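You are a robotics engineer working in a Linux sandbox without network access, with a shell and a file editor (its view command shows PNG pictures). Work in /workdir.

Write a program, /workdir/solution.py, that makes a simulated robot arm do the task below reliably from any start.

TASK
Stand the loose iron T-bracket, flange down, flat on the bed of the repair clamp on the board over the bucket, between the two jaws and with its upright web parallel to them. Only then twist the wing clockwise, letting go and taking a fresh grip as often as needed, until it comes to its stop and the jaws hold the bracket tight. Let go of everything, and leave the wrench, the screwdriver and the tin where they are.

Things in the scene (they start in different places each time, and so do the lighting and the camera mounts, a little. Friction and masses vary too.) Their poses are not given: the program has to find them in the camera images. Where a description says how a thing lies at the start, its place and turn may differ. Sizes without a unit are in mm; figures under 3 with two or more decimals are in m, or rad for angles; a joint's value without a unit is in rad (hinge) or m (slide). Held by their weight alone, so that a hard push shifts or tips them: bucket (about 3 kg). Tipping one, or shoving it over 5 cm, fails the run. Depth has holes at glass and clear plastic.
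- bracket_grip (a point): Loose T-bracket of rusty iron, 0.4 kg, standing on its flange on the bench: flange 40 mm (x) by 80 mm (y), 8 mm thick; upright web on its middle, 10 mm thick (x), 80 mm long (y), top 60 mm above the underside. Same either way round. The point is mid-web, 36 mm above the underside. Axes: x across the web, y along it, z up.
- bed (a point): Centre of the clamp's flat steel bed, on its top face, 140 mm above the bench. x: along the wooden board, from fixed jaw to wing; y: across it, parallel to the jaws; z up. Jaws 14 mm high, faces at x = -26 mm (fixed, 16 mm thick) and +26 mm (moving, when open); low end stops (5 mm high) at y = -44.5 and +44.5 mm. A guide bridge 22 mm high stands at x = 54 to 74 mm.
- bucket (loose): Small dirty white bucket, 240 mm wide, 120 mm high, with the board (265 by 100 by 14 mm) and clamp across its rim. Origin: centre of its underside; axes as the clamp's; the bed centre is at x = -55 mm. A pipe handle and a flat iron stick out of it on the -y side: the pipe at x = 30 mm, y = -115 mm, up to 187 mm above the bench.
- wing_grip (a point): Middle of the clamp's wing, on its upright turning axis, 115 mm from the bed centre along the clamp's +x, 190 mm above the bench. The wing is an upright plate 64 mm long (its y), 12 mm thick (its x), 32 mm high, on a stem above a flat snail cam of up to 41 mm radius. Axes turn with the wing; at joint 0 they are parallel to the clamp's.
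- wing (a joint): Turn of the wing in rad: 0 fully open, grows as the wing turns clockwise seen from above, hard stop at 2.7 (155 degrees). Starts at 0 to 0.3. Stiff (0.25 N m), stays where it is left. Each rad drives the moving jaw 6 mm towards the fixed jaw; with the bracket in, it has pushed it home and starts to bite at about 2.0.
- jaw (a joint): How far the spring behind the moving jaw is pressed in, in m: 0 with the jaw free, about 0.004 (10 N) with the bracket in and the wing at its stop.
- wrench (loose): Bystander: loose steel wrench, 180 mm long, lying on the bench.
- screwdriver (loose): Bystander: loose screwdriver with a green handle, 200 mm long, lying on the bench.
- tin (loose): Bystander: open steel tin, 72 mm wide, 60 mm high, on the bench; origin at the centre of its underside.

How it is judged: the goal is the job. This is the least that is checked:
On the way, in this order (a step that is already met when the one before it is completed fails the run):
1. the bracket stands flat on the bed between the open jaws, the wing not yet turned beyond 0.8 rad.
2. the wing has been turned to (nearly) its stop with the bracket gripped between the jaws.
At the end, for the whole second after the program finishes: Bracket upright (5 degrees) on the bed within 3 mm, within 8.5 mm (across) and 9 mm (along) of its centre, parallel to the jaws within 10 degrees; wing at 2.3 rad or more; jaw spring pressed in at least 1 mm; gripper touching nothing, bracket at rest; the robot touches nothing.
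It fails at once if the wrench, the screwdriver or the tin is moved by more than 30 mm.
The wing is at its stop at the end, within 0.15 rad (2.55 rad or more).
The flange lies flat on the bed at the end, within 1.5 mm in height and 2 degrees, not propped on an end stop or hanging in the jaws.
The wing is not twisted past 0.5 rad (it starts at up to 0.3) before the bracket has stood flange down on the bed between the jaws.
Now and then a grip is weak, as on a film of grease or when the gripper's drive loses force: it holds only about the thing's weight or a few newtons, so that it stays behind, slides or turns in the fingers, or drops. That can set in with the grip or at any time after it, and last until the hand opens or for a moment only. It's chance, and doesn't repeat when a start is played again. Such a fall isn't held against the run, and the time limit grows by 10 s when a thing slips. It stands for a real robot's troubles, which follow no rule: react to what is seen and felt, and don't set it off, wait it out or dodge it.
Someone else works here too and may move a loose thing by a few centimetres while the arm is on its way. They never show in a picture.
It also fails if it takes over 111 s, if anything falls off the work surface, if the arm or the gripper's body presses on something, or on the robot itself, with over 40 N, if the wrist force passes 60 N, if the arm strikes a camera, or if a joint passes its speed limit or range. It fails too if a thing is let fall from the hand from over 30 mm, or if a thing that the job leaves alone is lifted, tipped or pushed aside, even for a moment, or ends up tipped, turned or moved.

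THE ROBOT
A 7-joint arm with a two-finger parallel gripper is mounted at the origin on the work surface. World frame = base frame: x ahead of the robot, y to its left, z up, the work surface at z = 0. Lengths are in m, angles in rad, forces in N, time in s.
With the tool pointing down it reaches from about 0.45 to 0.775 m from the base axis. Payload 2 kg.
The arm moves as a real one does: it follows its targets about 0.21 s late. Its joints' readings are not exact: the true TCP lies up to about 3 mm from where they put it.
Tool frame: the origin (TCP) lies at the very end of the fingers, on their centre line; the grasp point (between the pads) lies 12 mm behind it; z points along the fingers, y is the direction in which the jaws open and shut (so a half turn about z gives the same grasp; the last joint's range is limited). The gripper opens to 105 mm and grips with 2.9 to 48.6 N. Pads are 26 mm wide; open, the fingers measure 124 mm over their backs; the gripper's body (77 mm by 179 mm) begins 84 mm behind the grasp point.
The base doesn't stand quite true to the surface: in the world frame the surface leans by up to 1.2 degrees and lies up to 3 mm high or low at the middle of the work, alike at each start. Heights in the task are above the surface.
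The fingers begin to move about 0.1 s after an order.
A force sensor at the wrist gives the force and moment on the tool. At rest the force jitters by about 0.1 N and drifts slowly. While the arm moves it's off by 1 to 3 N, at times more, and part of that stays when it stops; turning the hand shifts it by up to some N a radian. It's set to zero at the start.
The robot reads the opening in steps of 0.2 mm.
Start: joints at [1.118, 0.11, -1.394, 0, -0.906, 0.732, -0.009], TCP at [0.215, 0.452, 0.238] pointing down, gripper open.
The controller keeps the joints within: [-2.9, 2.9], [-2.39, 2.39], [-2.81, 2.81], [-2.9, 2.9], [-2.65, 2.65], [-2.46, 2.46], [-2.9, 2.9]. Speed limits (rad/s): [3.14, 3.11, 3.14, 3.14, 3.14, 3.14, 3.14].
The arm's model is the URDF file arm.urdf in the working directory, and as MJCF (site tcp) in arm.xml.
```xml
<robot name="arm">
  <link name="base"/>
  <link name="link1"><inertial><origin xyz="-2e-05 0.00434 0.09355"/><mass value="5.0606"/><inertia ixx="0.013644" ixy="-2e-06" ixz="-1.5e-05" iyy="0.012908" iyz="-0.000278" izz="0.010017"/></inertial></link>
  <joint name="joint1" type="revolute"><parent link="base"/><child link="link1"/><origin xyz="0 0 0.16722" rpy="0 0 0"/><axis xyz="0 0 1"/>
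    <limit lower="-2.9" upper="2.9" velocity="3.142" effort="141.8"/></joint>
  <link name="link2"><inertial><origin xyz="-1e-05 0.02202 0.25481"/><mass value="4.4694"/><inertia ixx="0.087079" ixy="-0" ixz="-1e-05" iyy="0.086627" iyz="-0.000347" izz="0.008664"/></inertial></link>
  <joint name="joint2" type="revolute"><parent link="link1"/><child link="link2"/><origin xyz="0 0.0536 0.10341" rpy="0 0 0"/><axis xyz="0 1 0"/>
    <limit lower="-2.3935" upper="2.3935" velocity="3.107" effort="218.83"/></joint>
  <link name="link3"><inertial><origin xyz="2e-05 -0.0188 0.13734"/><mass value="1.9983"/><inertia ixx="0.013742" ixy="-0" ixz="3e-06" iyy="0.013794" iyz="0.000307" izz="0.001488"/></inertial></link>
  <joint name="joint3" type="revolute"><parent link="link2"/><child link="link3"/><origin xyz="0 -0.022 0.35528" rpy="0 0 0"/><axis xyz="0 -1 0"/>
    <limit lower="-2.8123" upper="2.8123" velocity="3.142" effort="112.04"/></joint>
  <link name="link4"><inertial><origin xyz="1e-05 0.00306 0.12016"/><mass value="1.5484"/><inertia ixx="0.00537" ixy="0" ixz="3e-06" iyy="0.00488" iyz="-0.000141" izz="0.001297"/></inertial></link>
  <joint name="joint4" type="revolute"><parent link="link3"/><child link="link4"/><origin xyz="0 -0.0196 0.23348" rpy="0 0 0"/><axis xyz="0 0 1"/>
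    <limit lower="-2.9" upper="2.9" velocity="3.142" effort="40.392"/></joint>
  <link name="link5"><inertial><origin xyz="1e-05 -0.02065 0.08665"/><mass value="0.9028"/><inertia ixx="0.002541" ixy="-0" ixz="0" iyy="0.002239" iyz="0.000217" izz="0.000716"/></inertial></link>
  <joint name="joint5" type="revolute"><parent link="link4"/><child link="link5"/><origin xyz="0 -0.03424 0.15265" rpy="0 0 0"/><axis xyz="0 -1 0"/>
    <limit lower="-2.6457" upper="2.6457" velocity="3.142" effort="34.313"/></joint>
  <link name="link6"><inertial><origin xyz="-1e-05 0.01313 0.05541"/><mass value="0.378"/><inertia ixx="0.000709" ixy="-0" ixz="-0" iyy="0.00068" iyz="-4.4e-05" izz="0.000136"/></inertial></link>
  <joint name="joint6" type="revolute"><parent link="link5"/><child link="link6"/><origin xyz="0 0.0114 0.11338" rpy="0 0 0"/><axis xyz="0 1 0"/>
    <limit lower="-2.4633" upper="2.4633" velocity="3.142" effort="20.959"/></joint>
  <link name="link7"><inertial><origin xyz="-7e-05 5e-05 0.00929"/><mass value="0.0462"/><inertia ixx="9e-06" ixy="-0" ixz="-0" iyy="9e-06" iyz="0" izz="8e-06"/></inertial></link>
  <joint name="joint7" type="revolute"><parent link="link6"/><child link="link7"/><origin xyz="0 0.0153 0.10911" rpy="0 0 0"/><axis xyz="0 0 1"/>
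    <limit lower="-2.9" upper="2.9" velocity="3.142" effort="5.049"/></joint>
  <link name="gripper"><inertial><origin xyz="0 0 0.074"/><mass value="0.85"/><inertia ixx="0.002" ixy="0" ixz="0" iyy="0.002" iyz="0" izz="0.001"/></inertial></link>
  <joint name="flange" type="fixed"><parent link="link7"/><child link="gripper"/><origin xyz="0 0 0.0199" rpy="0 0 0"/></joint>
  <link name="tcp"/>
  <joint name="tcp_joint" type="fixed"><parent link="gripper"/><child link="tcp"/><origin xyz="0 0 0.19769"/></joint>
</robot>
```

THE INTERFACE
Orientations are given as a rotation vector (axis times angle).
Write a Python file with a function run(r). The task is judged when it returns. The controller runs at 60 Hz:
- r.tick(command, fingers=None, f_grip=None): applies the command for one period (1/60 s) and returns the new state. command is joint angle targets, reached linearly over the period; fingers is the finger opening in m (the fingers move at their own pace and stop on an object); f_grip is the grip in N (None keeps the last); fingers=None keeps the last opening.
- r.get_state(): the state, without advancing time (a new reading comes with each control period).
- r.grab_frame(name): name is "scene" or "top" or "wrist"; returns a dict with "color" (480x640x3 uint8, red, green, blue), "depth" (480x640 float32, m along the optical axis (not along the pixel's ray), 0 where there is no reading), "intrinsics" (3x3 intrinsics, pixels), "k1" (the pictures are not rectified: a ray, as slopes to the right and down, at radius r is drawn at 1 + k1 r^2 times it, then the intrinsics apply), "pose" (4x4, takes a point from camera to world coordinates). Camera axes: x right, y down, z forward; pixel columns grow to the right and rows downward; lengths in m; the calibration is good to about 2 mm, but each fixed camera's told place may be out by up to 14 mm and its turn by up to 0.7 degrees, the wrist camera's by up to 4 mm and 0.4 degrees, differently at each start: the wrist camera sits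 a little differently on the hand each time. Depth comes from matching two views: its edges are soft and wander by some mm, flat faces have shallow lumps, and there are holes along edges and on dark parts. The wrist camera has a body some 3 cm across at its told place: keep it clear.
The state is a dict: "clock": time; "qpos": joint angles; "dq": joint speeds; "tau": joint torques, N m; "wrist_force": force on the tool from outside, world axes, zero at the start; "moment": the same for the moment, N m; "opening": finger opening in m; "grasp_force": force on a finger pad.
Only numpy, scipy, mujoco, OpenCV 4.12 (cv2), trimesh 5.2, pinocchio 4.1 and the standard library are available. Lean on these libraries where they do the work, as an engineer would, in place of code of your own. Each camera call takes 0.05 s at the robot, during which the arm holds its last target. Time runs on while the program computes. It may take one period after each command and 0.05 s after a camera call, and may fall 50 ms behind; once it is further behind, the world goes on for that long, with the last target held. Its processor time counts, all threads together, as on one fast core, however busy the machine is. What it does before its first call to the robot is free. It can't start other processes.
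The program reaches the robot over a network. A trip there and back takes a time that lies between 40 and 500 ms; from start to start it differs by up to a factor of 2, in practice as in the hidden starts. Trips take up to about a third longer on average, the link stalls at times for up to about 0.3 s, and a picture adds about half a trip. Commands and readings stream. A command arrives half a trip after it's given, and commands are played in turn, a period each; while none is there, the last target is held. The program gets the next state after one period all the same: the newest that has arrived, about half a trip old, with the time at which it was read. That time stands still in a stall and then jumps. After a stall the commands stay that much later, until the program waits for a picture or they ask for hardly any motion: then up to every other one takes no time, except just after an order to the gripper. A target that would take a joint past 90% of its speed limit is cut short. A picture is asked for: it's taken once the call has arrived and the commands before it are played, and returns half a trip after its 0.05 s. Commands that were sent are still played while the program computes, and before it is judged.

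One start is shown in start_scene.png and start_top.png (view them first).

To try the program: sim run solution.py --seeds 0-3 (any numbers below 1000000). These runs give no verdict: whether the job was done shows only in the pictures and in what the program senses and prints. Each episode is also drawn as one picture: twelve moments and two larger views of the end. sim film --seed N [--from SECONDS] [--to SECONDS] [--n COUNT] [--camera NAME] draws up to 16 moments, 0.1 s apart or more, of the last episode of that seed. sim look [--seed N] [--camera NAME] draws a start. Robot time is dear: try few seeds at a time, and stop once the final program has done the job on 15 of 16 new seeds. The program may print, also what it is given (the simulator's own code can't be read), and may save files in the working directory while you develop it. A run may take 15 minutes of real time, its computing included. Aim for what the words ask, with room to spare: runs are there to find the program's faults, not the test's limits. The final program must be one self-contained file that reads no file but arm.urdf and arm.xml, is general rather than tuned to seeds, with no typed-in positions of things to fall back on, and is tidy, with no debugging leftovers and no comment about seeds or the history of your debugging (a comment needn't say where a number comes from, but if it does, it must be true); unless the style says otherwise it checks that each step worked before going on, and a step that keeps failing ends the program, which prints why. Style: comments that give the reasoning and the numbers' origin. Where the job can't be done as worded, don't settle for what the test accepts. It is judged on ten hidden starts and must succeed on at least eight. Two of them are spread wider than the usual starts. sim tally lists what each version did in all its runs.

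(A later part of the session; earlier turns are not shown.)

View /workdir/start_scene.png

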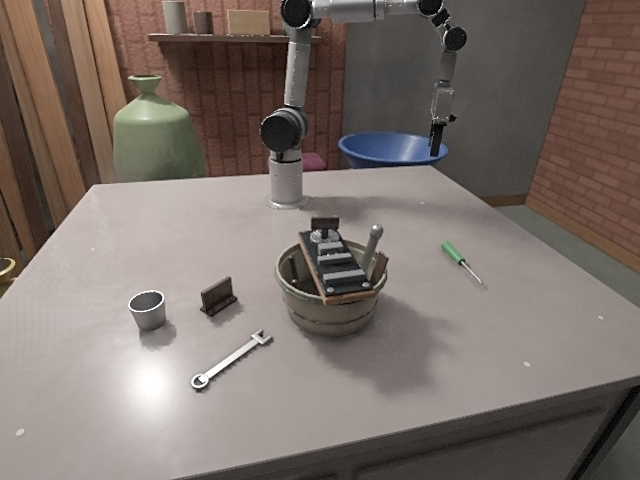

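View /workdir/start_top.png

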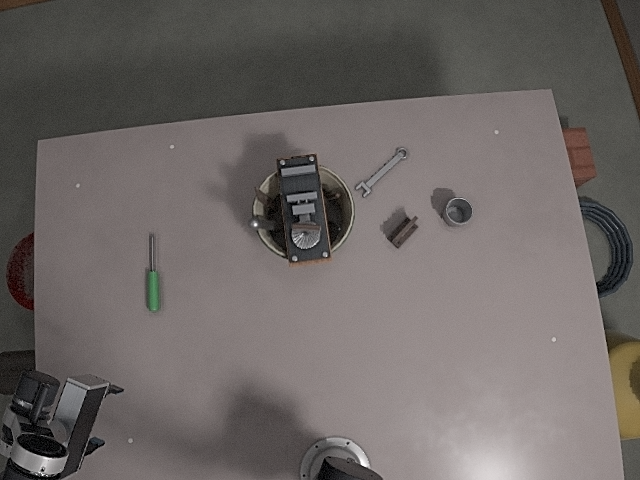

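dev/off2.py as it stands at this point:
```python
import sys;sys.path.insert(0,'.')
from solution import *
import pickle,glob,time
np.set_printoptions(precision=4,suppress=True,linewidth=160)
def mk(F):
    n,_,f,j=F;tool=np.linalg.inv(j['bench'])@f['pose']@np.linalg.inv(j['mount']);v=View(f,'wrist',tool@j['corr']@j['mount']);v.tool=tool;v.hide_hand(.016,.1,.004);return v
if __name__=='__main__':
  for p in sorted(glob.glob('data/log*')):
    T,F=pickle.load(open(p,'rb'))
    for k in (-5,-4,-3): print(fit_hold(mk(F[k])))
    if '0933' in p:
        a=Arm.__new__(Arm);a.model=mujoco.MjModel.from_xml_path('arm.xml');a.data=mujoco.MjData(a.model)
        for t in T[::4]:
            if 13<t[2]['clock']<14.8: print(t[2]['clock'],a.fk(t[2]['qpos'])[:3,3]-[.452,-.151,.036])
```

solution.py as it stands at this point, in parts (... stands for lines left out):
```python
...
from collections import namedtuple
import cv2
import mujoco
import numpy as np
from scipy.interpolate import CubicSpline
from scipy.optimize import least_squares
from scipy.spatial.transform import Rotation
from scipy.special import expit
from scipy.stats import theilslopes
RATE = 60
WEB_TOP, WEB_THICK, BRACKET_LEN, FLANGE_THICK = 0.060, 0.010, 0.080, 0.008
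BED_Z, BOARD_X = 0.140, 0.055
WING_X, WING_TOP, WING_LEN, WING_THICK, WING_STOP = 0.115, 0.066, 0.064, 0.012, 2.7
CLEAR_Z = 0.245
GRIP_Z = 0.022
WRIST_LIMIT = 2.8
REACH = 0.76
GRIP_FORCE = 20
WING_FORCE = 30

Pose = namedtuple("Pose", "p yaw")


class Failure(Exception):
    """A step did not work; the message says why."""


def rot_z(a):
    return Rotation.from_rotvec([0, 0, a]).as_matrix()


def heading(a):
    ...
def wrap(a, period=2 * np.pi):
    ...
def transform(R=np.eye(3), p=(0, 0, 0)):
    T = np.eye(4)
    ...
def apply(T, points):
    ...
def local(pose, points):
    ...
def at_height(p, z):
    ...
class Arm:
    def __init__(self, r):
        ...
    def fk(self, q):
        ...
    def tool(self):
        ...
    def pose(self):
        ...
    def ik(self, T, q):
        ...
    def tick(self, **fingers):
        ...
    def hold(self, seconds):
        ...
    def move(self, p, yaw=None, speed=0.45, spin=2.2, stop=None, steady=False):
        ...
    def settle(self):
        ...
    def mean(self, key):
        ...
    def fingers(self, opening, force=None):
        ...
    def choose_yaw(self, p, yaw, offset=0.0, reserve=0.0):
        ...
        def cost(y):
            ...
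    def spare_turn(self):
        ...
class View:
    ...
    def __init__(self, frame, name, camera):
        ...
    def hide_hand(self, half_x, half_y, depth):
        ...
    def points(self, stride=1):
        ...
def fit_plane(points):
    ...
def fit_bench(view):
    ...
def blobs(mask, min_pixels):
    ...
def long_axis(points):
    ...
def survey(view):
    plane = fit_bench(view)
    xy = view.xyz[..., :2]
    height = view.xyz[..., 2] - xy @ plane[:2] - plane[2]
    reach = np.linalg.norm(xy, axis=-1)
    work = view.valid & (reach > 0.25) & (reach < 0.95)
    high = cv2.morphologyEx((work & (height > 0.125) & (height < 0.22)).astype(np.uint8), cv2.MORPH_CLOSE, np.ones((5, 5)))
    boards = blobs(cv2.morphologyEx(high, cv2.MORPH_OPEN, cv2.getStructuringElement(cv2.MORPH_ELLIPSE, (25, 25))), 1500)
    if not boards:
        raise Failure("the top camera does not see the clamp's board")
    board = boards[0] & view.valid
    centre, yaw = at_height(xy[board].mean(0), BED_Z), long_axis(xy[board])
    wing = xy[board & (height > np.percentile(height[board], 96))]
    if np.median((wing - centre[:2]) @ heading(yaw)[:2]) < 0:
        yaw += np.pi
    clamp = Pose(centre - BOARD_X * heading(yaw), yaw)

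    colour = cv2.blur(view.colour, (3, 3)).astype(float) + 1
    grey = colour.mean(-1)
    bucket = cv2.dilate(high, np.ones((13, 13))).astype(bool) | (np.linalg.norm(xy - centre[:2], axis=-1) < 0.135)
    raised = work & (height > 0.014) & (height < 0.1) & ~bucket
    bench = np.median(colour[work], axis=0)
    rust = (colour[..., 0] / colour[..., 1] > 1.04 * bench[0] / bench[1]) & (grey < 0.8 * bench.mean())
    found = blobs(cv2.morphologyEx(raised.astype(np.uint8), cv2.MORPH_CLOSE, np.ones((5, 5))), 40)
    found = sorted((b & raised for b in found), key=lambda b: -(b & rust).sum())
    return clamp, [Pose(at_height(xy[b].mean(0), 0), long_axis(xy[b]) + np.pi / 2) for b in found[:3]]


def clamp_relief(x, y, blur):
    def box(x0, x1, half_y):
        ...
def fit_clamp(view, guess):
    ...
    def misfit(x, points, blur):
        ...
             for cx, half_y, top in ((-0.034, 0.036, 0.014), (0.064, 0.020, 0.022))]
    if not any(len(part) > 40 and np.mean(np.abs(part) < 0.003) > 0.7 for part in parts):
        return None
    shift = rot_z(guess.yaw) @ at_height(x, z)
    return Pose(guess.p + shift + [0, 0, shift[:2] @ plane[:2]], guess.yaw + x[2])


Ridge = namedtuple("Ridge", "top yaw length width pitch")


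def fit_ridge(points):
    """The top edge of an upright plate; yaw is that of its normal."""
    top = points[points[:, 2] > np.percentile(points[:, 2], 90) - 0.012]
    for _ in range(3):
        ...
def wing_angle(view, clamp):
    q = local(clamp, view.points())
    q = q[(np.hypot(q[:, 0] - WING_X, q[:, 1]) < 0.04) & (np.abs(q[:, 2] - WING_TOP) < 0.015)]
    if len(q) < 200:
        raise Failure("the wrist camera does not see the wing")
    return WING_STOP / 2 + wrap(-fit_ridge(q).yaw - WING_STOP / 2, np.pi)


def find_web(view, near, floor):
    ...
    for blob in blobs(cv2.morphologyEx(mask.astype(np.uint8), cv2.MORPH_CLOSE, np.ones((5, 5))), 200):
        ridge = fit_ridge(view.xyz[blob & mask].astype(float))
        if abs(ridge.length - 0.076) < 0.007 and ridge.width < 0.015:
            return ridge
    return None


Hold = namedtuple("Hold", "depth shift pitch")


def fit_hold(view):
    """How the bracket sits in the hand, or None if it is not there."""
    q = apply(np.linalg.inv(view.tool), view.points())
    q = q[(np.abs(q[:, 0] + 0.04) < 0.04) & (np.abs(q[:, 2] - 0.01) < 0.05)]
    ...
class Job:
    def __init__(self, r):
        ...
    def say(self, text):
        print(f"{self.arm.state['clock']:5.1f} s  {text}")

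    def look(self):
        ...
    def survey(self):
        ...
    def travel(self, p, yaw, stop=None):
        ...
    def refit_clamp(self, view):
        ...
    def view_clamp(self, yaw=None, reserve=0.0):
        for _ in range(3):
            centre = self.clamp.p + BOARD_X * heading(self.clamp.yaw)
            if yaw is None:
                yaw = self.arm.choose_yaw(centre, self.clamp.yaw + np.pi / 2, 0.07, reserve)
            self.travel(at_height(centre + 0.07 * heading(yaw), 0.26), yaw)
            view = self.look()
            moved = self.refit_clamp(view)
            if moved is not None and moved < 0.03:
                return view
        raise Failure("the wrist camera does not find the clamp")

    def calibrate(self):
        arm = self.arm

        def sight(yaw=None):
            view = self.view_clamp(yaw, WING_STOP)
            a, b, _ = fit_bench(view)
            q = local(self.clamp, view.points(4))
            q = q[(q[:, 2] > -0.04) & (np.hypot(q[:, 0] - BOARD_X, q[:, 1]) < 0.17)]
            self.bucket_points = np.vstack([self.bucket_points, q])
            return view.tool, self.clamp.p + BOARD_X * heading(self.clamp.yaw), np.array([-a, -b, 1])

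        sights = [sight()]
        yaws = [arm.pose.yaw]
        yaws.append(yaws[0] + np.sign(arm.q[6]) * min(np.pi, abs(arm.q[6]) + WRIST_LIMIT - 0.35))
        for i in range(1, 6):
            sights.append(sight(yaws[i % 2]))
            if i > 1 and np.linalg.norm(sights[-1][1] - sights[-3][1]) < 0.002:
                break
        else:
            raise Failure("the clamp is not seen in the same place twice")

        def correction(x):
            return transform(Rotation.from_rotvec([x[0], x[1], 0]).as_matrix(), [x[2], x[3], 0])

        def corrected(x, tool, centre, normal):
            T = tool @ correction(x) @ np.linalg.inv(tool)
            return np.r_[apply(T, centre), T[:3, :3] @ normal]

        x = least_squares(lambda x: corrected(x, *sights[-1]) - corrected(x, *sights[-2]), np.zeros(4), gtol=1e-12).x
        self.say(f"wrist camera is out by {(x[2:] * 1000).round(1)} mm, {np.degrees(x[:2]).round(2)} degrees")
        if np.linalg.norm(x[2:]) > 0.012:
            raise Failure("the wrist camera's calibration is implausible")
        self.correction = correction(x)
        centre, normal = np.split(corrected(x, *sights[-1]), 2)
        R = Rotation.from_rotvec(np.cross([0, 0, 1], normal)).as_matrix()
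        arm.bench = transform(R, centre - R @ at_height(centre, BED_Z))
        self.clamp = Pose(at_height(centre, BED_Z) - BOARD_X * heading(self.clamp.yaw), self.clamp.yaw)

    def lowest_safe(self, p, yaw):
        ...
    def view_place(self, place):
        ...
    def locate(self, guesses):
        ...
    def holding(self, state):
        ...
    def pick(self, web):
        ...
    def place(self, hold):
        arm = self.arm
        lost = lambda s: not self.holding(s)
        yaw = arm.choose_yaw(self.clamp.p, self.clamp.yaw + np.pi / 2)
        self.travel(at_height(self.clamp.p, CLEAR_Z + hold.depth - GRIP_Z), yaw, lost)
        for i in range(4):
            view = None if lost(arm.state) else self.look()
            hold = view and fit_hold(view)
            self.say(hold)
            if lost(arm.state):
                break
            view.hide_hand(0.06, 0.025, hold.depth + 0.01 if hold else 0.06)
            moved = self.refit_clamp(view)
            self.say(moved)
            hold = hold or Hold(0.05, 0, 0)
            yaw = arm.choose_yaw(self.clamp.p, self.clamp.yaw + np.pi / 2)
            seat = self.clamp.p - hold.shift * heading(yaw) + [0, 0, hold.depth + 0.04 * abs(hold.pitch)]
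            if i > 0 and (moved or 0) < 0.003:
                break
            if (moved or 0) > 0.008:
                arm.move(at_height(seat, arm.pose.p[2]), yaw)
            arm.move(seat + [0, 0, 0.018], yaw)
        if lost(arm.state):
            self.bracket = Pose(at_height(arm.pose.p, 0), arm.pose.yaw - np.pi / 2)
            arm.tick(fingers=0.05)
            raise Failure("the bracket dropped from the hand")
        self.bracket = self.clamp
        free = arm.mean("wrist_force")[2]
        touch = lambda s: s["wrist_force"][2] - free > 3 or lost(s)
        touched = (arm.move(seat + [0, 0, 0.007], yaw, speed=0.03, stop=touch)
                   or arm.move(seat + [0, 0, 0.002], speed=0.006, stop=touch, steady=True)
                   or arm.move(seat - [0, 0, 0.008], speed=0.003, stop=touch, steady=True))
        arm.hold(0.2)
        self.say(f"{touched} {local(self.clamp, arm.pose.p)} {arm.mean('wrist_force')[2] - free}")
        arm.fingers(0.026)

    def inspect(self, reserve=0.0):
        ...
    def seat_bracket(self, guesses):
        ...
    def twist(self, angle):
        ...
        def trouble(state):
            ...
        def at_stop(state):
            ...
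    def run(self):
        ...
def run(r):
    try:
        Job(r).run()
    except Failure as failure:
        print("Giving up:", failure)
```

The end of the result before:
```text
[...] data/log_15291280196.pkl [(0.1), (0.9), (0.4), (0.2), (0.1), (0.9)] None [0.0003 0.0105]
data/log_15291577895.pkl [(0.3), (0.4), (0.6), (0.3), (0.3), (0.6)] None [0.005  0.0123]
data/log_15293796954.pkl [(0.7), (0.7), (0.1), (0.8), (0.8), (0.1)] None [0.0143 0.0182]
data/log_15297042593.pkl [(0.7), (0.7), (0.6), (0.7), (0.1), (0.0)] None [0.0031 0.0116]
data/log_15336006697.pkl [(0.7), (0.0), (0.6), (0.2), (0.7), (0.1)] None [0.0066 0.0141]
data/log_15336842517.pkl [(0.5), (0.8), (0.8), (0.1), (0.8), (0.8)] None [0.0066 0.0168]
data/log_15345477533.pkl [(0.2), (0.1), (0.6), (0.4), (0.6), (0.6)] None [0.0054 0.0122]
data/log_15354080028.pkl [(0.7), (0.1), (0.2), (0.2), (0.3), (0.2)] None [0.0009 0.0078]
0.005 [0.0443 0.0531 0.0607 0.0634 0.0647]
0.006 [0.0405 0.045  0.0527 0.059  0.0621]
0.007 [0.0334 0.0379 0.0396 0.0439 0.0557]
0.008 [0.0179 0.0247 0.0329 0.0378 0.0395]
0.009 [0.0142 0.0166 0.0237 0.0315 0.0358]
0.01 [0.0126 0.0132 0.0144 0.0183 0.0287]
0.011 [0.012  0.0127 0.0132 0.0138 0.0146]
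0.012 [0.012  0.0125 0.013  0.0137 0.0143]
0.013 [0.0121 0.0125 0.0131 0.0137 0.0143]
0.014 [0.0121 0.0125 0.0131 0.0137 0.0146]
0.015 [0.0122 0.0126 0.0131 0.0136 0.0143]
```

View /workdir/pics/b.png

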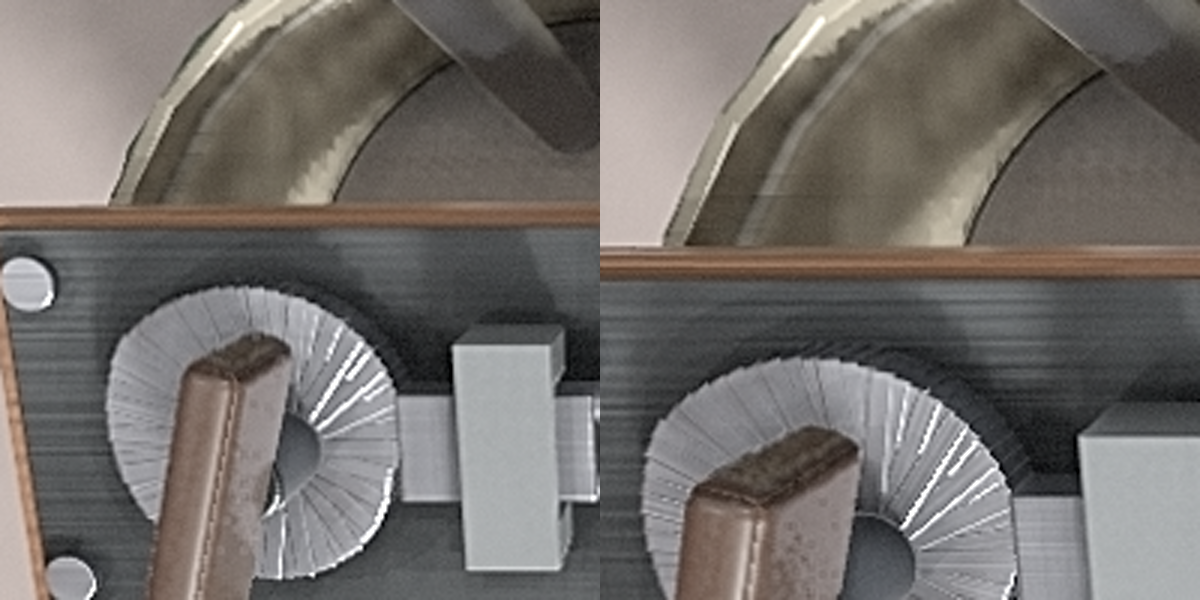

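```bash
cd /workdir; cp solution.py dev/v4.py; cat > solution.py <<'E'
"""Stand the T-bracket in the repair clamp, then twist the wing to its stop.

1. The top camera gives rough places (it may be out by 14 mm); the wrist camera does all fine work.
2. The bed leaves only 4.5 mm of play at each end of the flange, no more than the wrist camera may
   be out, so that camera is first calibrated by viewing the clamp with the hand turned both ways.
3. The bracket is picked up by its web, lowered until the bed is felt, let go and looked at.
4. Once it is seen to stand flat, the wing is turned until the stop is felt, and all is looked at again.

Units are m, rad, N and s. Poses are in the bench frame: the world frame, tilted and lifted so that
the bench top is z = 0. Sizes are the task's unless marked as measured.
"""
from collections import namedtuple

import cv2
import mujoco
import numpy as np
from scipy.interpolate import CubicSpline
from scipy.optimize import least_squares
from scipy.spatial.transform import Rotation
from scipy.special import expit
from scipy.stats import theilslopes

RATE = 60

# The bracket, with heights from its underside.
WEB_TOP, WEB_THICK, FLANGE_THICK, BRACKET_HALF = 0.060, 0.010, 0.008, 0.040
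# The clamp, with x and the wing's top from the bed centre. Board and bucket share their centre.
BED_Z, BOARD_X, BUCKET_RADIUS = 0.140, 0.055, 0.120
WING_X, WING_TOP, WING_THICK, WING_STOP = 0.115, 0.066, 0.012, 2.7

# Fingertips this far above the bracket's underside clear the 14 mm jaws even with the camera 4 mm
# out in height, and leave 38 mm of web for a weak grip to slide along before the bracket falls.
GRIP_Z = 0.022
# The wing's stem is wider than the wing and ends about 38 mm above the bed (measured in wrist
# pictures); fingertips that close on it wedge, so they stay 9 mm above it.
WING_GRIP_Z = 0.047
# TCP height at which a held bracket passes 17 mm over the tallest thing, the wing (206 mm).
CLEAR_Z = 0.245
# Five times the bracket's weight, yet with a friction near 1 a jammed bracket slides in the
# fingers at about 40 N, short of the wrist's 60 N limit.
GRIP_FORCE = 20
# Across the 26 mm pads this bears 0.78 N m, three times the wing's stiffness.
WING_FORCE = 30
WRIST_LIMIT = 2.8   # joint 7 ends at 2.9
REACH = 0.76        # the arm reaches 0.775 with the tool down
# The wrist camera sits 78 mm along the hand's -x (from its told pose). With the TCP this far past
# a thing, the camera looks straight down on it and the hand does not hide it.
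VIEW_OFFSET = 0.07

Pose = namedtuple("Pose", "p yaw")
# The top edge of an upright plate: its middle, the yaw of the plate's normal, size and lengthwise slope.
Ridge = namedtuple("Ridge", "top yaw length width pitch")
# The bracket in the hand: underside below the TCP, centre along the hand's x, tilt about the pads.
Hold = namedtuple("Hold", "depth shift pitch")


class Failure(Exception):
    """A step did not work; the message says why."""


# ---------------------------------------------------------------------------------------- geometry

def rot_z(angle):
    return Rotation.from_rotvec([0, 0, angle]).as_matrix()


def heading(angle):
    return np.array([np.cos(angle), np.sin(angle), 0.0])


def wrap(angle, period=2 * np.pi):
    return (angle + period / 2) % period - period / 2


def transform(rotation, position):
    matrix = np.eye(4)
    matrix[:3, :3], matrix[:3, 3] = rotation, position
    return matrix


def apply(matrix, points):
    return points @ matrix[:3, :3].T + matrix[:3, 3]


def local(pose, points):
    return (points - pose.p) @ rot_z(pose.yaw)


def at_height(p, z):
    return np.array([p[0], p[1], z])


def above(p, dz):
    return at_height(p, p[2] + dz)


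def along(pose, x):
    return pose.p + x * heading(pose.yaw)


# ------------------------------------------------------------------------------------------ motion

class Arm:
    """Streams joint targets that keep the hand square to the bench.

    A hand yaw is the direction of the tool's x axis, unwrapped so that it also fixes joint 7.
    """

    def __init__(self, robot):
        self.model = mujoco.MjModel.from_xml_path("arm.xml")
        self.data = mujoco.MjData(self.model)
        self.robot = robot
        self.state = robot.get_state()
        self.q = np.array(self.state["qpos"])
        self.bench = np.eye(4)   # bench frame to world frame

    def fk(self, q):
        self.data.qpos[:] = q
        mujoco.mj_kinematics(self.model, self.data)
        site = self.data.site("tcp")
        return transform(site.xmat.reshape(3, 3), site.xpos)

    def ik(self, goal, q):
        # The seventh degree of freedom is spent on keeping joint 5 at 0.65 times joint 3, their
        # ratio in the start posture; both then straighten together at full reach.
        posture = np.array([0, 0, -0.65, 0, 1, 0, 0])
        q, jacobian = q.copy(), np.zeros((6, 7))
        for _ in range(60):
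            now = self.fk(q)
            turn = Rotation.from_matrix(goal[:3, :3] @ now[:3, :3].T).as_rotvec()
            error = np.r_[goal[:3, 3] - now[:3, 3], turn, -posture @ q]
            if np.abs(error).max() < 2e-5:
                if np.any(np.abs(q) > self.model.jnt_range[:, 1] - 0.03):
                    break
                return q
            mujoco.mj_comPos(self.model, self.data)
            mujoco.mj_jacSite(self.model, self.data, jacobian[:3], jacobian[3:], 0)
            a = np.vstack([jacobian, posture])
            step = np.linalg.solve(a.T @ a + 1e-6 * np.eye(7), a.T @ error)
            q += step * min(1, 0.3 / np.abs(step).max())
        raise Failure(f"the hand cannot reach {goal[:3, 3].round(3)}")

    def pose_at(self, q):
        tool = np.linalg.inv(self.bench) @ self.fk(q)
        rough = q[0] + np.pi - q[6]
        return Pose(tool[:3, 3], rough + wrap(np.arctan2(tool[1, 0], tool[0, 0]) - rough))

    @property
    def pose(self):
        """The hand's last commanded pose."""
        return self.pose_at(self.q)

    def choose_yaw(self, p, normal, offset=0.0, reserve=0.0):
        """The hand yaw whose fingers close along the yaw `normal`, for working at p.

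        Of the choices a half turn apart, it must be in reach both at p and `offset` past it, should
        leave joint 7 `reserve` to turn clockwise, and is otherwise the nearest.
        """
        def cost(yaw):
            places = (p, p + offset * heading(yaw))
            q7 = np.array([np.arctan2(place[1], place[0]) + np.pi - yaw for place in places])
            near, far = (np.hypot(*place[:2]) for place in places)
            excess = max(0, np.abs(q7).max() - WRIST_LIMIT) + max(0, far - max(REACH, near))
            return 1e5 * excess + 100 * max(0, q7[0] + reserve - WRIST_LIMIT) + abs(q7[0] - self.q[6])
        return min((normal + np.pi / 2) % np.pi + np.pi * np.arange(-1, 3), key=cost)

    def tick(self, **gripper):
        self.state = self.robot.tick(self.q, **gripper)

    def wait(self, seconds):
        for _ in range(round(seconds * RATE)):
            self.tick()

    def move(self, p, yaw=None, speed=0.45, spin=2.2, accel=1.5, steady=False, stop=None):
        """Go in a straight line; returns True if cut short by stop(state).

        speed, spin and accel are peaks. A steady move has no ramps and is only for creeping.
        """
        start = self.pose
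        length, turn = np.linalg.norm(p - start.p), 0 if yaw is None else yaw - start.yaw
        knots = np.linspace(0, 1, 3 + int(length / 0.03 + abs(turn) / 0.3))
        path = [self.q]
        for s in knots[1:]:
            goal = transform(rot_z(start.yaw + s * turn) @ np.diag([1, -1, -1]), start.p + s * (p - start.p))
            path.append(self.ik(self.bench @ goal, path[-1]))
        spline = CubicSpline(knots, path)
        # 2.3 rad/s is three quarters of the joints' speed limit.
        seconds = max(length / speed, abs(turn) / spin, np.abs(spline(knots, 1)).max() / 2.3)
        if not steady:
            # A minimum-jerk move peaks at 1.875 L/T in speed and 5.8 L/T^2 in acceleration.
            seconds = max(1.875 * seconds, np.sqrt(5.8 * length / accel), 0.25)
        u = np.linspace(0, 1, int(seconds * RATE) + 2)[1:]
        for self.q in spline(u if steady else u**3 * (10 - 15 * u + 6 * u**2)):
            self.tick()
            if stop and stop(self.state):
                return True
        return False

    def travel(self, p, yaw, **options):
        """Rise clear of everything, then go to p, which must be as high."""
        if self.pose.p[2] < CLEAR_Z - 0.01 and self.move(at_height(self.pose.p, CLEAR_Z), **options):
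            return True
        return self.move(p, yaw, **options)

    def force_at_rest(self):
        """The upward force on the tool, once the delayed readings show that the arm has arrived."""
        for _ in range(2 * RATE):
            self.tick()
            if np.abs(self.state["qpos"] - self.q).max() < 0.001 and np.abs(self.state["dq"]).max() < 0.015:
                break
        readings = []
        for _ in range(6):
            self.tick()
            readings.append(self.state["wrist_force"][2])
        return np.mean(readings)

    def fingers(self, opening, force=None):
        """Move the fingers, wait until they arrive or stall on something, and return the opening."""
        self.wait(0.25)   # the arm follows 0.21 s late
        self.tick(fingers=opening, f_grip=force)
        first = last = self.state["opening"]
        changed = self.state["clock"]
        for _ in range(3 * RATE):
            self.tick()
            now = self.state["opening"]
            if abs(now - last) > 0.0003:   # more than one 0.2 mm step of the reading
                last, changed = now, self.state["clock"]
            stalled = abs(now - first) > 0.002 and self.state["clock"] - changed > 0.15
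            if stalled or abs(now - opening) < 0.001:
                break
        return self.state["opening"]


# -------------------------------------------------------------------------------------- perception

class View:
    """One picture as a point cloud; camera and tool are poses in the bench frame."""

    rays = {}

    def __init__(self, name, frame, camera, tool=None):
        shape = frame["depth"].shape
        if name not in self.rays:
            pixels = np.indices(shape, np.float32)[::-1].reshape(2, -1).T.copy()
            slopes = cv2.undistortPoints(pixels[:, None], frame["intrinsics"], np.array([frame["k1"], 0, 0, 0]))
            self.rays[name] = np.dstack([slopes.reshape(*shape, 2), np.ones(shape, np.float32)])
        self.camera, self.tool, self.colour = camera, tool, frame["color"]
        self.xyz = apply(camera.astype(np.float32), self.rays[name] * frame["depth"][..., None])
        self.valid = frame["depth"] > 0

    def hide_hand(self, half_x, half_y, depth):
        """Drop the gripper's body and a box around the fingers, with their soft edges in the picture."""
        x, y, z = np.moveaxis(apply(np.linalg.inv(self.tool).astype(np.float32), self.xyz), -1, 0)
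        hand = self.valid & ((z < -0.075) | ((z < depth) & (np.abs(x) < half_x) & (np.abs(y) < half_y)))
        self.valid = self.valid & (cv2.dilate(hand.astype(np.uint8), np.ones((13, 13))) == 0)

    def points(self, stride=1):
        return self.xyz[::stride, ::stride][self.valid[::stride, ::stride]].astype(float)


def fill_holes(mask):
    return cv2.morphologyEx(mask.astype(np.uint8), cv2.MORPH_CLOSE, np.ones((5, 5)))


def blobs(mask, min_pixels):
    """The connected parts of a mask, largest first."""
    _, labels, stats, _ = cv2.connectedComponentsWithStats(mask)
    areas = stats[:, cv2.CC_STAT_AREA]
    return [labels == i for i in np.argsort(-areas) if i and areas[i] >= min_pixels]


def long_axis(points):
    axis = np.linalg.eigh(np.cov(points[:, :2].T))[1][:, 1]
    return np.arctan2(axis[1], axis[0])


def fit_bench(view):
    """The bench top as (a, b, c) in z = a x + b y + c, with whatever lies on it trimmed away."""
    points = view.points(4)
    # 40 mm covers the bench's lean across the work plus a fixed camera's error.
    points = points[(np.abs(points[:, 2]) < 0.04) & (np.hypot(points[:, 0], points[:, 1]) < 0.95)]
    if len(points) < 200:
        raise Failure("the camera does not see the bench")
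    design, keep = np.c_[points[:, :2], np.ones(len(points))], np.ones(len(points), bool)
    for _ in range(6):
        plane = np.linalg.lstsq(design[keep], points[keep, 2], rcond=None)[0]
        error = np.abs(points[:, 2] - design @ plane)
        keep = error < 4 * np.median(error[keep])
    return plane


def survey(view):
    """From the top camera: the clamp's rough pose, and likely poses of the bracket, best first."""
    plane = fit_bench(view)
    xy = view.xyz[..., :2]
    height = view.xyz[..., 2] - xy @ plane[:2] - plane[2]
    reach = np.linalg.norm(xy, axis=-1)
    work = view.valid & (reach > 0.25) & (reach < 0.95)

    # The board is the only broad thing above the bucket's rim: a disc of 25 pixels (about 60 mm)
    # fits on it but not on the pipe. Its highest points, the wing, tell its ends apart.
    high = fill_holes(work & (height > 0.125) & (height < 0.22))
    disc = cv2.getStructuringElement(cv2.MORPH_ELLIPSE, (25, 25))
    boards = blobs(cv2.morphologyEx(high, cv2.MORPH_OPEN, disc), 1500)
    if not boards:
        raise Failure("the top camera does not see the clamp's board")
    board = boards[0] & view.valid
    centre, yaw = xy[board].mean(0), long_axis(xy[board])
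    wing = xy[board & (height > np.percentile(height[board], 96))]
    if np.median((wing - centre) @ heading(yaw)[:2]) < 0:
        yaw += np.pi
    clamp = Pose(at_height(centre, BED_Z) - BOARD_X * heading(yaw), yaw)

    # Depth is too soft from up there to tell the bracket by shape, so the things on the bench are
    # only ranked by how much of them is darker and redder than the bench. The wrist camera decides.
    colour = cv2.blur(view.colour, (3, 3)).astype(float) + 1
    bench = np.median(colour[work], axis=0)
    rust = (colour[..., 0] / colour[..., 1] > 1.04 * bench[0] / bench[1]) & (colour.mean(-1) < 0.8 * bench.mean())
    bucket = (cv2.dilate(high, np.ones((13, 13))) > 0) | (np.linalg.norm(xy - centre, axis=-1) < BUCKET_RADIUS + 0.015)
    raised = work & ~bucket & (height > 0.014) & (height < 0.1)
    things = sorted((blob & raised for blob in blobs(fill_holes(raised), 40)), key=lambda t: -(t & rust).sum())
    return clamp, [Pose(at_height(xy[t].mean(0), 0), long_axis(xy[t]) + np.pi / 2) for t in things[:3]]


# Parts of the clamp that never move, as (x from, x to, half width, height above the bed). The
# widths of the fixed jaw and the bridge were measured in wrist pictures.
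BOARD = (-0.0775, 0.1875, 0.050)
FIXED_JAW = (-0.042, -0.026, 0.041, 0.014)
BRIDGE = (0.054, 0.074, 0.025, 0.022)
BOARD_DROP = 0.020   # all that lies beside the board counts as this far below the bed


def clamp_relief(points, blur):
    """The model's height above the bed under each point, with edges softened by `blur`."""
    x, y = points[:, 0], np.abs(points[:, 1])

    def box(x0, x1, half_y, height):
        return height * expit((x - x0) / blur) * expit((x1 - x) / blur) * expit((half_y - y) / blur)
    return box(*BOARD, BOARD_DROP) - BOARD_DROP + box(*FIXED_JAW) + box(*BRIDGE)


def fit_clamp(view, guess):
    """The bed's pose in a wrist view, from a guess a few centimetres out at most; None if not seen."""
    lean = fit_bench(view)[:2]
    points = view.points(2)
    seen = local(guess, points)
    seen[:, 2] -= (points[:, :2] - guess.p[:2]) @ lean
    seen = seen[(np.abs(seen[:, 0] - BOARD_X) < 0.21) & (np.abs(seen[:, 1]) < 0.13) & (seen[:, 2] < 0.04)]

    # The bed is the commonest height about there.
    counts, edges = np.histogram(seen[:, 2], 25, (-0.025, 0.025))
    if counts.max() < 200:
        return None
    z = np.median(seen[np.abs(seen[:, 2] - edges[counts.argmax()] - 0.001) < 0.003, 2])
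    seen[:, 2] -= z

    # Points seen past the board are slid up their rays to its level (5 mm below the bed), where
    # they mark its outline without parallax.
    eye = local(guess, view.camera[:3, 3]) - [0, 0, z]
    low = seen[:, 2] < -0.005
    seen[low, :2] = eye[:2] + (seen[low, :2] - eye[:2]) * (eye[2] + 0.005) / (eye[2] - seen[low, 2:])
    seen[:, 2] = np.maximum(seen[:, 2], -BOARD_DROP)

    def placed(x, points):
        return local(Pose(at_height(x, 0), x[2]), points)

    def misfit(x, points, blur):
        return clamp_relief(placed(x, points), blur) - points[:, 2]

    # Coarse to fine; the robust loss ignores what the model leaves out (cam, moving jaw, bracket).
    x = np.zeros(3)
    for blur, stride in ((0.010, 9), (0.003, 5), (0.0008, 1)):
        x = least_squares(misfit, x, args=(seen[::stride], blur), loss="soft_l1", f_scale=0.003,
                          x_scale=[1, 1, 10], ftol=1e-5, max_nfev=25).x

    # Believe it only if those of the jaw and the bridge that are in view have their proper height.
    q, agreement = placed(x, seen), []
    for x0, x1, half_y, height in (FIXED_JAW, BRIDGE):
        top = q[(q[:, 0] > x0 + 0.003) & (q[:, 0] < x1 - 0.003) & (np.abs(q[:, 1]) < half_y - 0.005), 2]
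        if len(top) > 40:
            agreement.append(np.mean(np.abs(top - height) < 0.003))
    if not agreement or np.mean(agreement) < 0.6:
        return None
    shift = rot_z(guess.yaw) @ at_height(x, z)
    return Pose(above(guess.p + shift, shift[:2] @ lean), guess.yaw + x[2])


def fit_ridge(points):
    """Fit the top 4 mm of an upright plate; lower points belong to its sides or to soft edges."""
    top = points[:, 2] > np.percentile(points[:, 2], 90) - 0.012
    for _ in range(3):
        pose = Pose(points[top].mean(0), long_axis(points[top]) - np.pi / 2)
        q = local(pose, points)
        pitch = np.polyfit(q[top, 1], q[top, 2], 1)[0]
        rise = q[:, 2] - pitch * q[:, 1]
        level = np.percentile(rise[rise > -0.005], 65)
        top = rise > level - 0.004
    low, high = np.percentile(q[top, :2], [1, 99], axis=0)
    middle = pose.p + rot_z(pose.yaw) @ [np.median(q[top, 0]), (low[1] + high[1]) / 2, level]
    return Ridge(middle, pose.yaw, high[1] - low[1], high[0] - low[0], pitch)


def find_web(view, clamp):
    """The top of the bracket's web, if it is seen standing on the bench or on the clamp."""
    z = view.xyz[..., 2]
    from_bucket = np.linalg.norm(view.xyz[..., :2] - along(clamp, BOARD_X)[:2], axis=-1)
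    for floor, where in ((clamp.p[2], from_bucket < 0.15), (0, from_bucket > BUCKET_RADIUS + 0.005)):
        # The band reaches 25 mm higher than the web, for a bracket propped on a jaw or the bridge.
        mask = view.valid & where & (z > floor + 0.040) & (z < floor + WEB_TOP + 0.025)
        for blob in blobs(fill_holes(mask), 200):
            ridge = fit_ridge(view.xyz[blob & mask].astype(float))
            # Soft edges make the 80 mm web measure about 76; the 64 mm wing is too short to pass,
            # and the tin's rim too wide.
            if abs(ridge.length - 0.076) < 0.008 and ridge.width < 0.015 and ridge.top[2] > floor + 0.05:
                return ridge
    return None


def web_unmoved(view, web):
    """Whether the near end of the web, all that shows from right above it, is where it was."""
    q = local(Pose(web.top, web.yaw), view.points())
    q = q[(np.abs(q[:, 0]) < 0.012) & (np.abs(q[:, 1]) < 0.09) & (np.abs(q[:, 2] - web.pitch * q[:, 1]) < 0.004)]
    return (len(q) > 100 and abs(np.median(q[:, 0])) < 0.004
            and abs(np.percentile(np.abs(q[:, 1]), 99) - web.length / 2) < 0.005)


def fit_hold(view):
    """How the bracket sits in the hand, from the end of the flange that sticks out; None if unseen."""
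    q = apply(np.linalg.inv(view.tool), view.points())
    q = q[(np.abs(q[:, 0] + BRACKET_HALF) < 0.04) & (np.abs(q[:, 2] - 0.01) < 0.05)]
    # Two strips clear of both web and flange edges; their part between fingers and end gives the line.
    strips = q[np.abs(np.abs(q[:, 1]) - 0.014) < 0.003]
    inner = strips[np.abs(strips[:, 0] + 0.027) < 0.007]
    if len(inner) < 40:
        return None
    slope, z = theilslopes(inner[::3, 2], inner[::3, 0], method="joint")[:2]
    flange = strips[np.abs(strips[:, 2] - z - slope * strips[:, 0]) < 0.003]
    if len(flange) < 40:
        return None
    # The soft edge takes about 1 mm off the end.
    return Hold(z + FLANGE_THICK, np.percentile(flange[:, 0], 1) + BRACKET_HALF - 0.001, np.arctan(slope))


def wing_angle(view, clamp):
    q = local(clamp, view.points())
    q = q[(np.hypot(q[:, 0] - WING_X, q[:, 1]) < 0.04) & (np.abs(q[:, 2] - WING_TOP) < 0.015)]
    if len(q) < 200:
        raise Failure("the wrist camera does not see the wing")
    # The wing looks the same after a half turn, but its whole travel is less than that.
    return WING_STOP / 2 + wrap(-fit_ridge(q).yaw - WING_STOP / 2, np.pi)


# ----------------------------------------------------------------------------------------- the job

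class Job:
    def __init__(self, robot):
        self.robot = robot
        self.arm = Arm(robot)
        self.home = self.arm.pose
        self.mount = np.linalg.inv(self.arm.fk(self.arm.q)) @ robot.grab_frame("wrist")["pose"]
        self.correction = np.eye(4)             # of the wrist camera's told mount, in the tool frame
        self.clamp = None
        self.bucket_points = np.zeros((0, 3))   # the bucket's top and all on it, in the clamp's frame
        self.guesses = []                       # where to look for the bracket

    def say(self, text):
        print(f"{self.arm.state['clock']:5.1f} s  {text}")

    # ---- looking

    def survey(self):
        frame = self.robot.grab_frame("top")
        return survey(View("top", frame, np.linalg.inv(self.arm.bench) @ frame["pose"]))

    def look(self):
        self.arm.wait(0.35)   # the arm follows 0.21 s late
        frame = self.robot.grab_frame("wrist")
        tool = np.linalg.inv(self.arm.bench) @ frame["pose"] @ np.linalg.inv(self.mount)
        view = View("wrist", frame, tool @ self.correction @ self.mount, tool)
        view.hide_hand(0.016, 0.1, 0.004)   # the fingers at any opening, with 3 to 4 mm to spare
        return view

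    def refit_clamp(self, view):
        """Update the clamp's pose; returns how far that moved its ends, or None if it is not seen."""
        old, new = self.clamp, fit_clamp(view, self.clamp)
        if new is None:
            return None
        self.clamp = new
        return np.linalg.norm(new.p - old.p) + 0.1 * abs(new.yaw - old.yaw)

    def view_clamp(self, yaw=None, reserve=0.0):
        """Look down on the whole board, lying across the picture, and update the clamp's pose."""
        for _ in range(3):
            centre = along(self.clamp, BOARD_X)
            if yaw is None:
                yaw = self.arm.choose_yaw(centre, self.clamp.yaw, VIEW_OFFSET, reserve)
            self.arm.travel(at_height(centre + VIEW_OFFSET * heading(yaw), CLEAR_Z + 0.015), yaw)
            view = self.look()
            moved = self.refit_clamp(view)
            if moved is not None and moved < 0.03:
                return view
        raise Failure("the wrist camera does not find the clamp")

    def calibrate(self):
        """Find the wrist camera's true mount and the bench's lean.

        An error in the mount turns with the hand and the clamp does not, so two views with the hand
        turned give both. The camera's height stays unknown, but cancels between pick and place.
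        """
        arm = self.arm

        def sight(yaw=None):
            view = self.view_clamp(yaw, WING_STOP)
            q = local(self.clamp, view.points(4))
            q = q[(q[:, 2] > -0.04) & (np.hypot(q[:, 0] - BOARD_X, q[:, 1]) < 0.17)]
            self.bucket_points = np.vstack([self.bucket_points, q])
            return view.tool, along(self.clamp, BOARD_X), np.r_[-fit_bench(view)[:2], 1]

        def correction(x):
            return transform(Rotation.from_rotvec([x[0], x[1], 0]).as_matrix(), [x[2], x[3], 0])

        def corrected(x, tool, centre, normal):
            change = tool @ correction(x) @ np.linalg.inv(tool)
            return np.r_[apply(change, centre), change[:3, :3] @ normal]

        sights = [sight()]
        # A half turn, less if joint 7 would end; the hand's way round the clamp takes up to 0.35 of it.
        turn = np.copysign(min(np.pi, abs(arm.q[6]) + WRIST_LIMIT - 0.35), arm.q[6])
        yaws = arm.pose.yaw, arm.pose.yaw + turn
        # Coming back to a view shows that nobody moved the bucket in between.
        for i in range(1, 6):
            sights.append(sight(yaws[i % 2]))
            if i > 1 and np.linalg.norm(sights[-1][1] - sights[-3][1]) < 0.002:
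                break
        else:
            raise Failure("the clamp is not seen in the same place twice")

        x = least_squares(lambda x: corrected(x, *sights[-1]) - corrected(x, *sights[-2]), np.zeros(4), gtol=1e-12).x
        self.say(f"wrist camera corrected by {(1000 * x[2:]).round(1)} mm and {np.degrees(x[:2]).round(2)} degrees")
        if np.linalg.norm(x[2:]) > 0.012:   # three times what the mount may be out
            raise Failure("the wrist camera's calibration is implausible")
        self.correction = correction(x)
        centre, normal = np.split(corrected(x, *sights[-1]), 2)
        lean = Rotation.from_rotvec(np.cross([0, 0, 1], normal)).as_matrix()
        arm.bench = transform(lean, centre - lean @ at_height(centre, BED_Z))
        self.clamp = Pose(at_height(centre, BED_Z) - BOARD_X * heading(self.clamp.yaw), self.clamp.yaw)

    def inspect(self):
        """Look at the clamp: the bracket's web (or None), whether it is seated, and the wing's angle."""
        view = self.view_clamp()
        web, angle = find_web(view, self.clamp), wing_angle(view, self.clamp)
        if web is None:
            return None, False, angle
        x, y, z = local(self.clamp, above(web.top, -WEB_TOP))
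        skew = wrap(web.yaw - self.clamp.yaw, np.pi)
        self.say(f"bracket at ({1000 * x:.1f}, {1000 * y:.1f}, {1000 * z:.1f}) mm from the bed centre, "
                 f"skew {np.degrees(skew):.1f} and slope {np.degrees(web.pitch):.1f} degrees; wing at {angle:.2f} rad")
        # The play is 6 mm across and 4.5 mm along; 1.5 to 2 mm more allows for the measurement. Propped
        # on an end stop, the bracket would stand 2.5 mm high and slope by 0.06.
        seated = abs(x) < 0.008 and abs(y) < 0.006 and abs(z) < 0.0015 and abs(skew) < 0.15 and abs(web.pitch) < 0.03
        return web, seated, angle

    # ---- the bracket

    def locate(self):
        """Find the bracket at one of the guesses or, failing that, by a new survey."""
        def search(guesses):
            for guess in guesses:
                p = guess.p * min(1, REACH / np.hypot(*guess.p[:2]))
                yaw = self.arm.choose_yaw(p, guess.yaw, VIEW_OFFSET)
                self.arm.travel(at_height(p + VIEW_OFFSET * heading(yaw), CLEAR_Z + 0.015), yaw)
                web = find_web(self.look(), self.clamp)
                if web:
                    return web
            return None

        web = search(self.guesses)
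        if web is None:
            self.arm.travel(at_height(self.home.p, CLEAR_Z), self.home.yaw)   # out of the top camera's way
            self.arm.wait(0.35)
            web = search(self.survey()[1] + [self.clamp])
        if web is None:
            raise Failure("the bracket is not seen standing on the bench or the clamp")
        return web

    def lowest_safe(self, p, yaw):
        """The lowest TCP height at p at which the hand clears the bucket and all on it by 8 mm."""
        points = self.clamp.p + self.bucket_points @ rot_z(self.clamp.yaw).T
        x, y, z = local(Pose(at_height(p, 0), yaw), points).T
        body = (np.abs(x) < 0.047) & (np.abs(y) < 0.098)          # 77 by 179 mm, from 96 mm above the TCP
        camera = (np.abs(x + 0.06) < 0.05) & (np.abs(y) < 0.05)   # with its mount, from about 160 mm
        return max(z[body].max(initial=0) - 0.088, z[camera].max(initial=0) - 0.152)

    def approach(self, web):
        """Bring the fingers just above the web, looking again on the way in case it is moved."""
        arm = self.arm
        offset = 0.055   # from close by this still shows the whole web
        for _ in range(5):
            self.guesses = [Pose(above(web.top, -WEB_TOP), web.yaw)]
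            yaw = arm.choose_yaw(web.top, web.yaw, offset)
            p = web.top + offset * heading(yaw)
            arm.move(at_height(p, max(p[2] + 0.03, self.lowest_safe(p, yaw))), yaw)
            old, web = web, find_web(self.look(), self.clamp)
            if web is None:
                raise Failure("the bracket went out of sight")
            if np.linalg.norm(old.top - web.top) < 0.008:
                arm.move(above(web.top, 0.015), arm.choose_yaw(web.top, web.yaw))
                if web_unmoved(self.look(), web):
                    return web
        raise Failure("the bracket is not seen in the same place twice")

    def pick(self, web):
        """Grip the web and lift it 15 mm; returns the hold if the bracket has come along."""
        arm = self.arm
        opening = 0.04
        arm.tick(fingers=opening)
        web = self.approach(web)
        grip = at_height(web.top, max(web.top[2] - WEB_TOP + GRIP_Z, self.lowest_safe(web.top, arm.pose.yaw)))
        if grip[2] > web.top[2] - 0.012:
            raise Failure("the bracket stands too close to the bucket to be gripped")
        arm.move(grip, speed=0.1)
        closed = arm.fingers(0, GRIP_FORCE)
        before = fit_hold(self.look())
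        if abs(closed - WEB_THICK) > 0.002 or before is None:
            arm.fingers(opening)
            raise Failure(f"the fingers closed to {1000 * closed:.1f} mm and the bracket is not seen in them")

        lift = 0.015
        arm.move(above(grip, lift), speed=0.1)
        hold = fit_hold(self.look())
        # The measurement scatters by about 0.5 mm and 0.03 rad; the limits are well above that.
        slid = hold.depth - before.depth if hold else lift
        if slid > 0.0025 or abs(hold.pitch - before.pitch) > 0.12 or arm.state["grasp_force"] < 0.6 * GRIP_FORCE:
            arm.move(above(grip, np.clip(slid + 0.001, 0, lift)), speed=0.03)
            arm.fingers(opening)
            raise Failure(f"the grip is weak (the bracket slid {1000 * slid:.1f} mm) and was let go")
        return hold

    def place(self, hold):
        """Carry the bracket to the bed, set it down and let go."""
        arm = self.arm

        def dropped(state):
            return state["opening"] < WEB_THICK - 0.003

        def check_held():
            if dropped(arm.state):
                hand = arm.pose_at(arm.state["qpos"])
                self.guesses = [Pose(hand.p, hand.yaw - np.pi / 2)]
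                arm.fingers(0.04)
                raise Failure("the bracket dropped from the hand")

        # Lifting at under a tenth of g adds little to the load on the grip.
        yaw = arm.choose_yaw(self.clamp.p, self.clamp.yaw)
        arm.travel(at_height(self.clamp.p, CLEAR_Z + hold.depth - GRIP_Z), yaw, accel=0.9, stop=dropped)
        check_held()

        # Look from up there and again from 4 mm above the jaws: the bucket may have been moved, and
        # the bracket may have slid. If its flange has left the picture, assume that it hangs low.
        for i in range(4):
            view = self.look()
            check_held()
            hold = fit_hold(view) or Hold(WEB_TOP - 0.005, 0, 0)
            view.hide_hand(0.06, 0.025, hold.depth + 0.01)
            moved = self.refit_clamp(view) or 0
            yaw = arm.choose_yaw(self.clamp.p, self.clamp.yaw)
            seat = above(self.clamp.p - hold.shift * heading(yaw), hold.depth + BRACKET_HALF * abs(hold.pitch))
            if i > 0 and moved < 0.003:
                break
            if moved > 0.008:
                arm.move(at_height(seat, arm.pose.p[2]), yaw)
            arm.move(above(seat, 0.018), yaw, accel=0.9)
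        else:
            raise Failure("the clamp is not seen in the same place twice")

        # A touch is acted on up to 0.8 s late and the arm gives about 8 N per mm (measured), so it slows
        # down for the 5 mm end stops and again for the bed. The sensor is off while the arm moves, so
        # an early touch only counts if it is still felt at rest. 3 N is most of the bracket's weight.
        free = arm.force_at_rest()

        def touch(state):
            return state["wrist_force"][2] - free > 3 or dropped(state)

        for height, speed in ((0.007, 0.012), (0.002, 0.006)):
            if arm.move(above(seat, height), yaw, speed=speed, steady=True, stop=touch):
                if arm.force_at_rest() - free > 2.5:
                    break
        else:
            lowest = at_height(seat, min(seat[2], self.clamp.p[2] + GRIP_Z) - 0.005)
            arm.move(lowest, speed=0.003, steady=True, stop=touch)
        self.guesses = [self.clamp]
        arm.fingers(0.026)   # 8 mm clear of the web, and with their backs still between the jaws

    def seat_bracket(self):
        """Pick and place until the bracket is seen flat on the bed; returns the wing's angle."""
        web = None
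        for _ in range(5):
            web = web or self.locate()
            try:
                hold = self.pick(web)
                self.place(hold)
            except Failure as failure:
                if self.arm.state["grasp_force"] > 1:
                    raise   # with the bracket still in the hand there is nothing to start afresh from
                self.say(failure)
                web = None
                continue
            web, seated, angle = self.inspect()
            if seated:
                return angle
            self.say("the bracket is not flat between the jaws")
        raise Failure("five tries did not stand the bracket on the bed")

    # ---- the wing

    def twist(self, angle):
        """Grip the wing, now at `angle`, and turn it until it stops, slips or joint 7 ends."""
        arm = self.arm
        end = WING_STOP + 0.05   # the wing's angle is measured to about 0.02
        axis = above(along(self.clamp, WING_X), WING_GRIP_Z)
        yaw = arm.choose_yaw(axis, self.clamp.yaw - angle, reserve=end - angle)
        arm.tick(fingers=0.06)
        arm.travel(at_height(axis, CLEAR_Z), yaw)
        clamp = fit_clamp(self.look(), self.clamp)
        if clamp and np.linalg.norm(clamp.p - self.clamp.p) > 0.01:
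            self.clamp = clamp
            self.say("the bucket has been moved")
            return
        idle_moment, idle_force = arm.state["moment"][2], arm.state["wrist_force"]
        arm.move(axis, speed=0.15)
        arm.fingers(0, WING_FORCE)

        start = arm.q[6]
        end = min(end, angle + WRIST_LIMIT - start)
        running = []

        def bad_grip(state):
            # A wing that turns in the fingers forces them open. 30 N is half the wrist's limit.
            return abs(state["opening"] - WING_THICK) > 0.003 or np.linalg.norm(state["wrist_force"] - idle_force) > 30

        def halt(state):
            # Measured: the wing runs at 0.30 N m and the whole bucket turns at about 0.45. That gap is
            # no larger than the sensor's shift in a long turn, so the stop is taken as a rise over the
            # moment felt just before it.
            reached, moment = angle + state["qpos"][6] - start, state["moment"][2]
            if reached < WING_STOP - 0.06:
                if reached > WING_STOP - 0.4:
                    running.append(moment)
                return bad_grip(state)
            usual = np.percentile(running, 90) if running and angle < WING_STOP - 0.15 else idle_moment + 0.32
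            return bad_grip(state) or moment > usual + 0.06

        # Briskly to just short of the stop, then so slowly that 0.8 s of delay overruns it by 0.02 rad.
        brisk = max(0, end - 0.085 - angle)
        if not bad_grip(arm.state) and not arm.move(axis, yaw - brisk, spin=1.2, stop=halt):
            arm.move(axis, yaw - (end - angle), spin=0.025, steady=True, stop=halt)
        if bad_grip(arm.state):
            self.say("the grip on the wing is not good")
        arm.fingers(0.08)   # clear of the 64 mm wing however it lies

    def tighten(self, angle):
        for _ in range(5):
            self.twist(angle)
            web, seated, angle = self.inspect()
            if not seated:
                raise Failure("the bracket did not stay flat between the jaws")
            if angle > WING_STOP - 0.03:
                # Pushed home against the fixed jaw, the 40 mm flange has its middle at x = -6 mm.
                if local(self.clamp, web.top)[0] > -0.003:
                    raise Failure("the wing is at its stop but the jaws have not closed on the bracket")
                return
        raise Failure("five grips did not bring the wing to its stop")

    def run(self):
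        self.clamp, self.guesses = self.survey()
        self.calibrate()
        self.tighten(self.seat_bracket())
        self.say("done: the bracket is clamped, the wing is at its stop and the hand is clear")


def run(r):
    try:
        Job(r).run()
    except Failure as failure:
        print("Giving up:", failure)
E
sed -i "s/View(f,'wrist',tool@j\['corr'\]@j\['mount'\]);v.tool=tool/View('wrist',f,tool@j['corr']@j['mount'],tool)/" dev/off2.py
cat > dev/off4.py <<'E'
from off2 import *
for p in sorted(glob.glob('data/log*'))[3:]:
    T,F=pickle.load(open(p,'rb'));o=[]
    for f in F[5:]:
        v=mk(f);c=Pose(*f[3]['clamp']);w=find_web(v,c);h=fit_hold(v)
        if h: v.hide_hand(.06,.025,h.depth+.01)
        try:k=fit_clamp(v,c)
        except Failure as e:k=None
        o.append(('W%.0f'%(w.length*1000) if w else '')+('H%.1f/%.2f'%(h.depth*1000,h.pitch) if h else '')+('C%.1f'%(1000*np.linalg.norm(k.p-c.p)) if k else ''))
    print(o)
E
python dev/off4.py
```

```text
['W75', 'W75', 'H21.8/0.00', 'H21.3/-0.02C0.5', 'H22.1/0.01C0.6', 'W75C1.2', 'W77C1.0', 'W75C0.3']
['W75', 'W75', 'H21.2/-0.03', 'H21.2/-0.03C0.8', 'H21.6/-0.01C0.6', 'W76C1.2', 'W77C0.6', 'W75C0.5']
['W72', 'W76', 'H21.9/0.00', 'H21.7/-0.01C0.9', 'H22.5/0.02C0.5', 'W76C0.8', 'W76C0.3', 'W75C0.2']
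['W74', 'W75', 'H22.1/0.00', 'H22.1/0.01C0.8', 'H21.7/-0.01C0.8', 'W75C0.9', 'W76C2.2', 'W75C0.8']
['W75', 'W76', 'W76', 'H22.1/0.00', 'H22.2/0.01C1.1', 'H22.4/0.01C0.4', 'W76C1.1', 'W76C0.4', 'W76C0.8']
['W73', 'W75', 'H22.0/0.00', 'H21.8/-0.01C0.9', 'H21.9/-0.00C0.6', 'W75C0.9', 'W76C0.4', 'W75C1.3']
['W74', 'W76', 'H22.1/0.00', 'H21.8/-0.00C0.7', 'H22.2/0.01C0.5', 'W74C0.7', 'W76C0.6', 'W76C0.9']
['W76C2.9', 'W76H43.3/0.02', 'W76', 'H25.6/0.03', 'W74C2.7', 'W75', 'H22.0/-0.00', 'H21.1/-0.03C0.6', 'H21.7/-0.01C0.3', 'W75C0.3', 'W77C0.3', 'W76C0.6']
```

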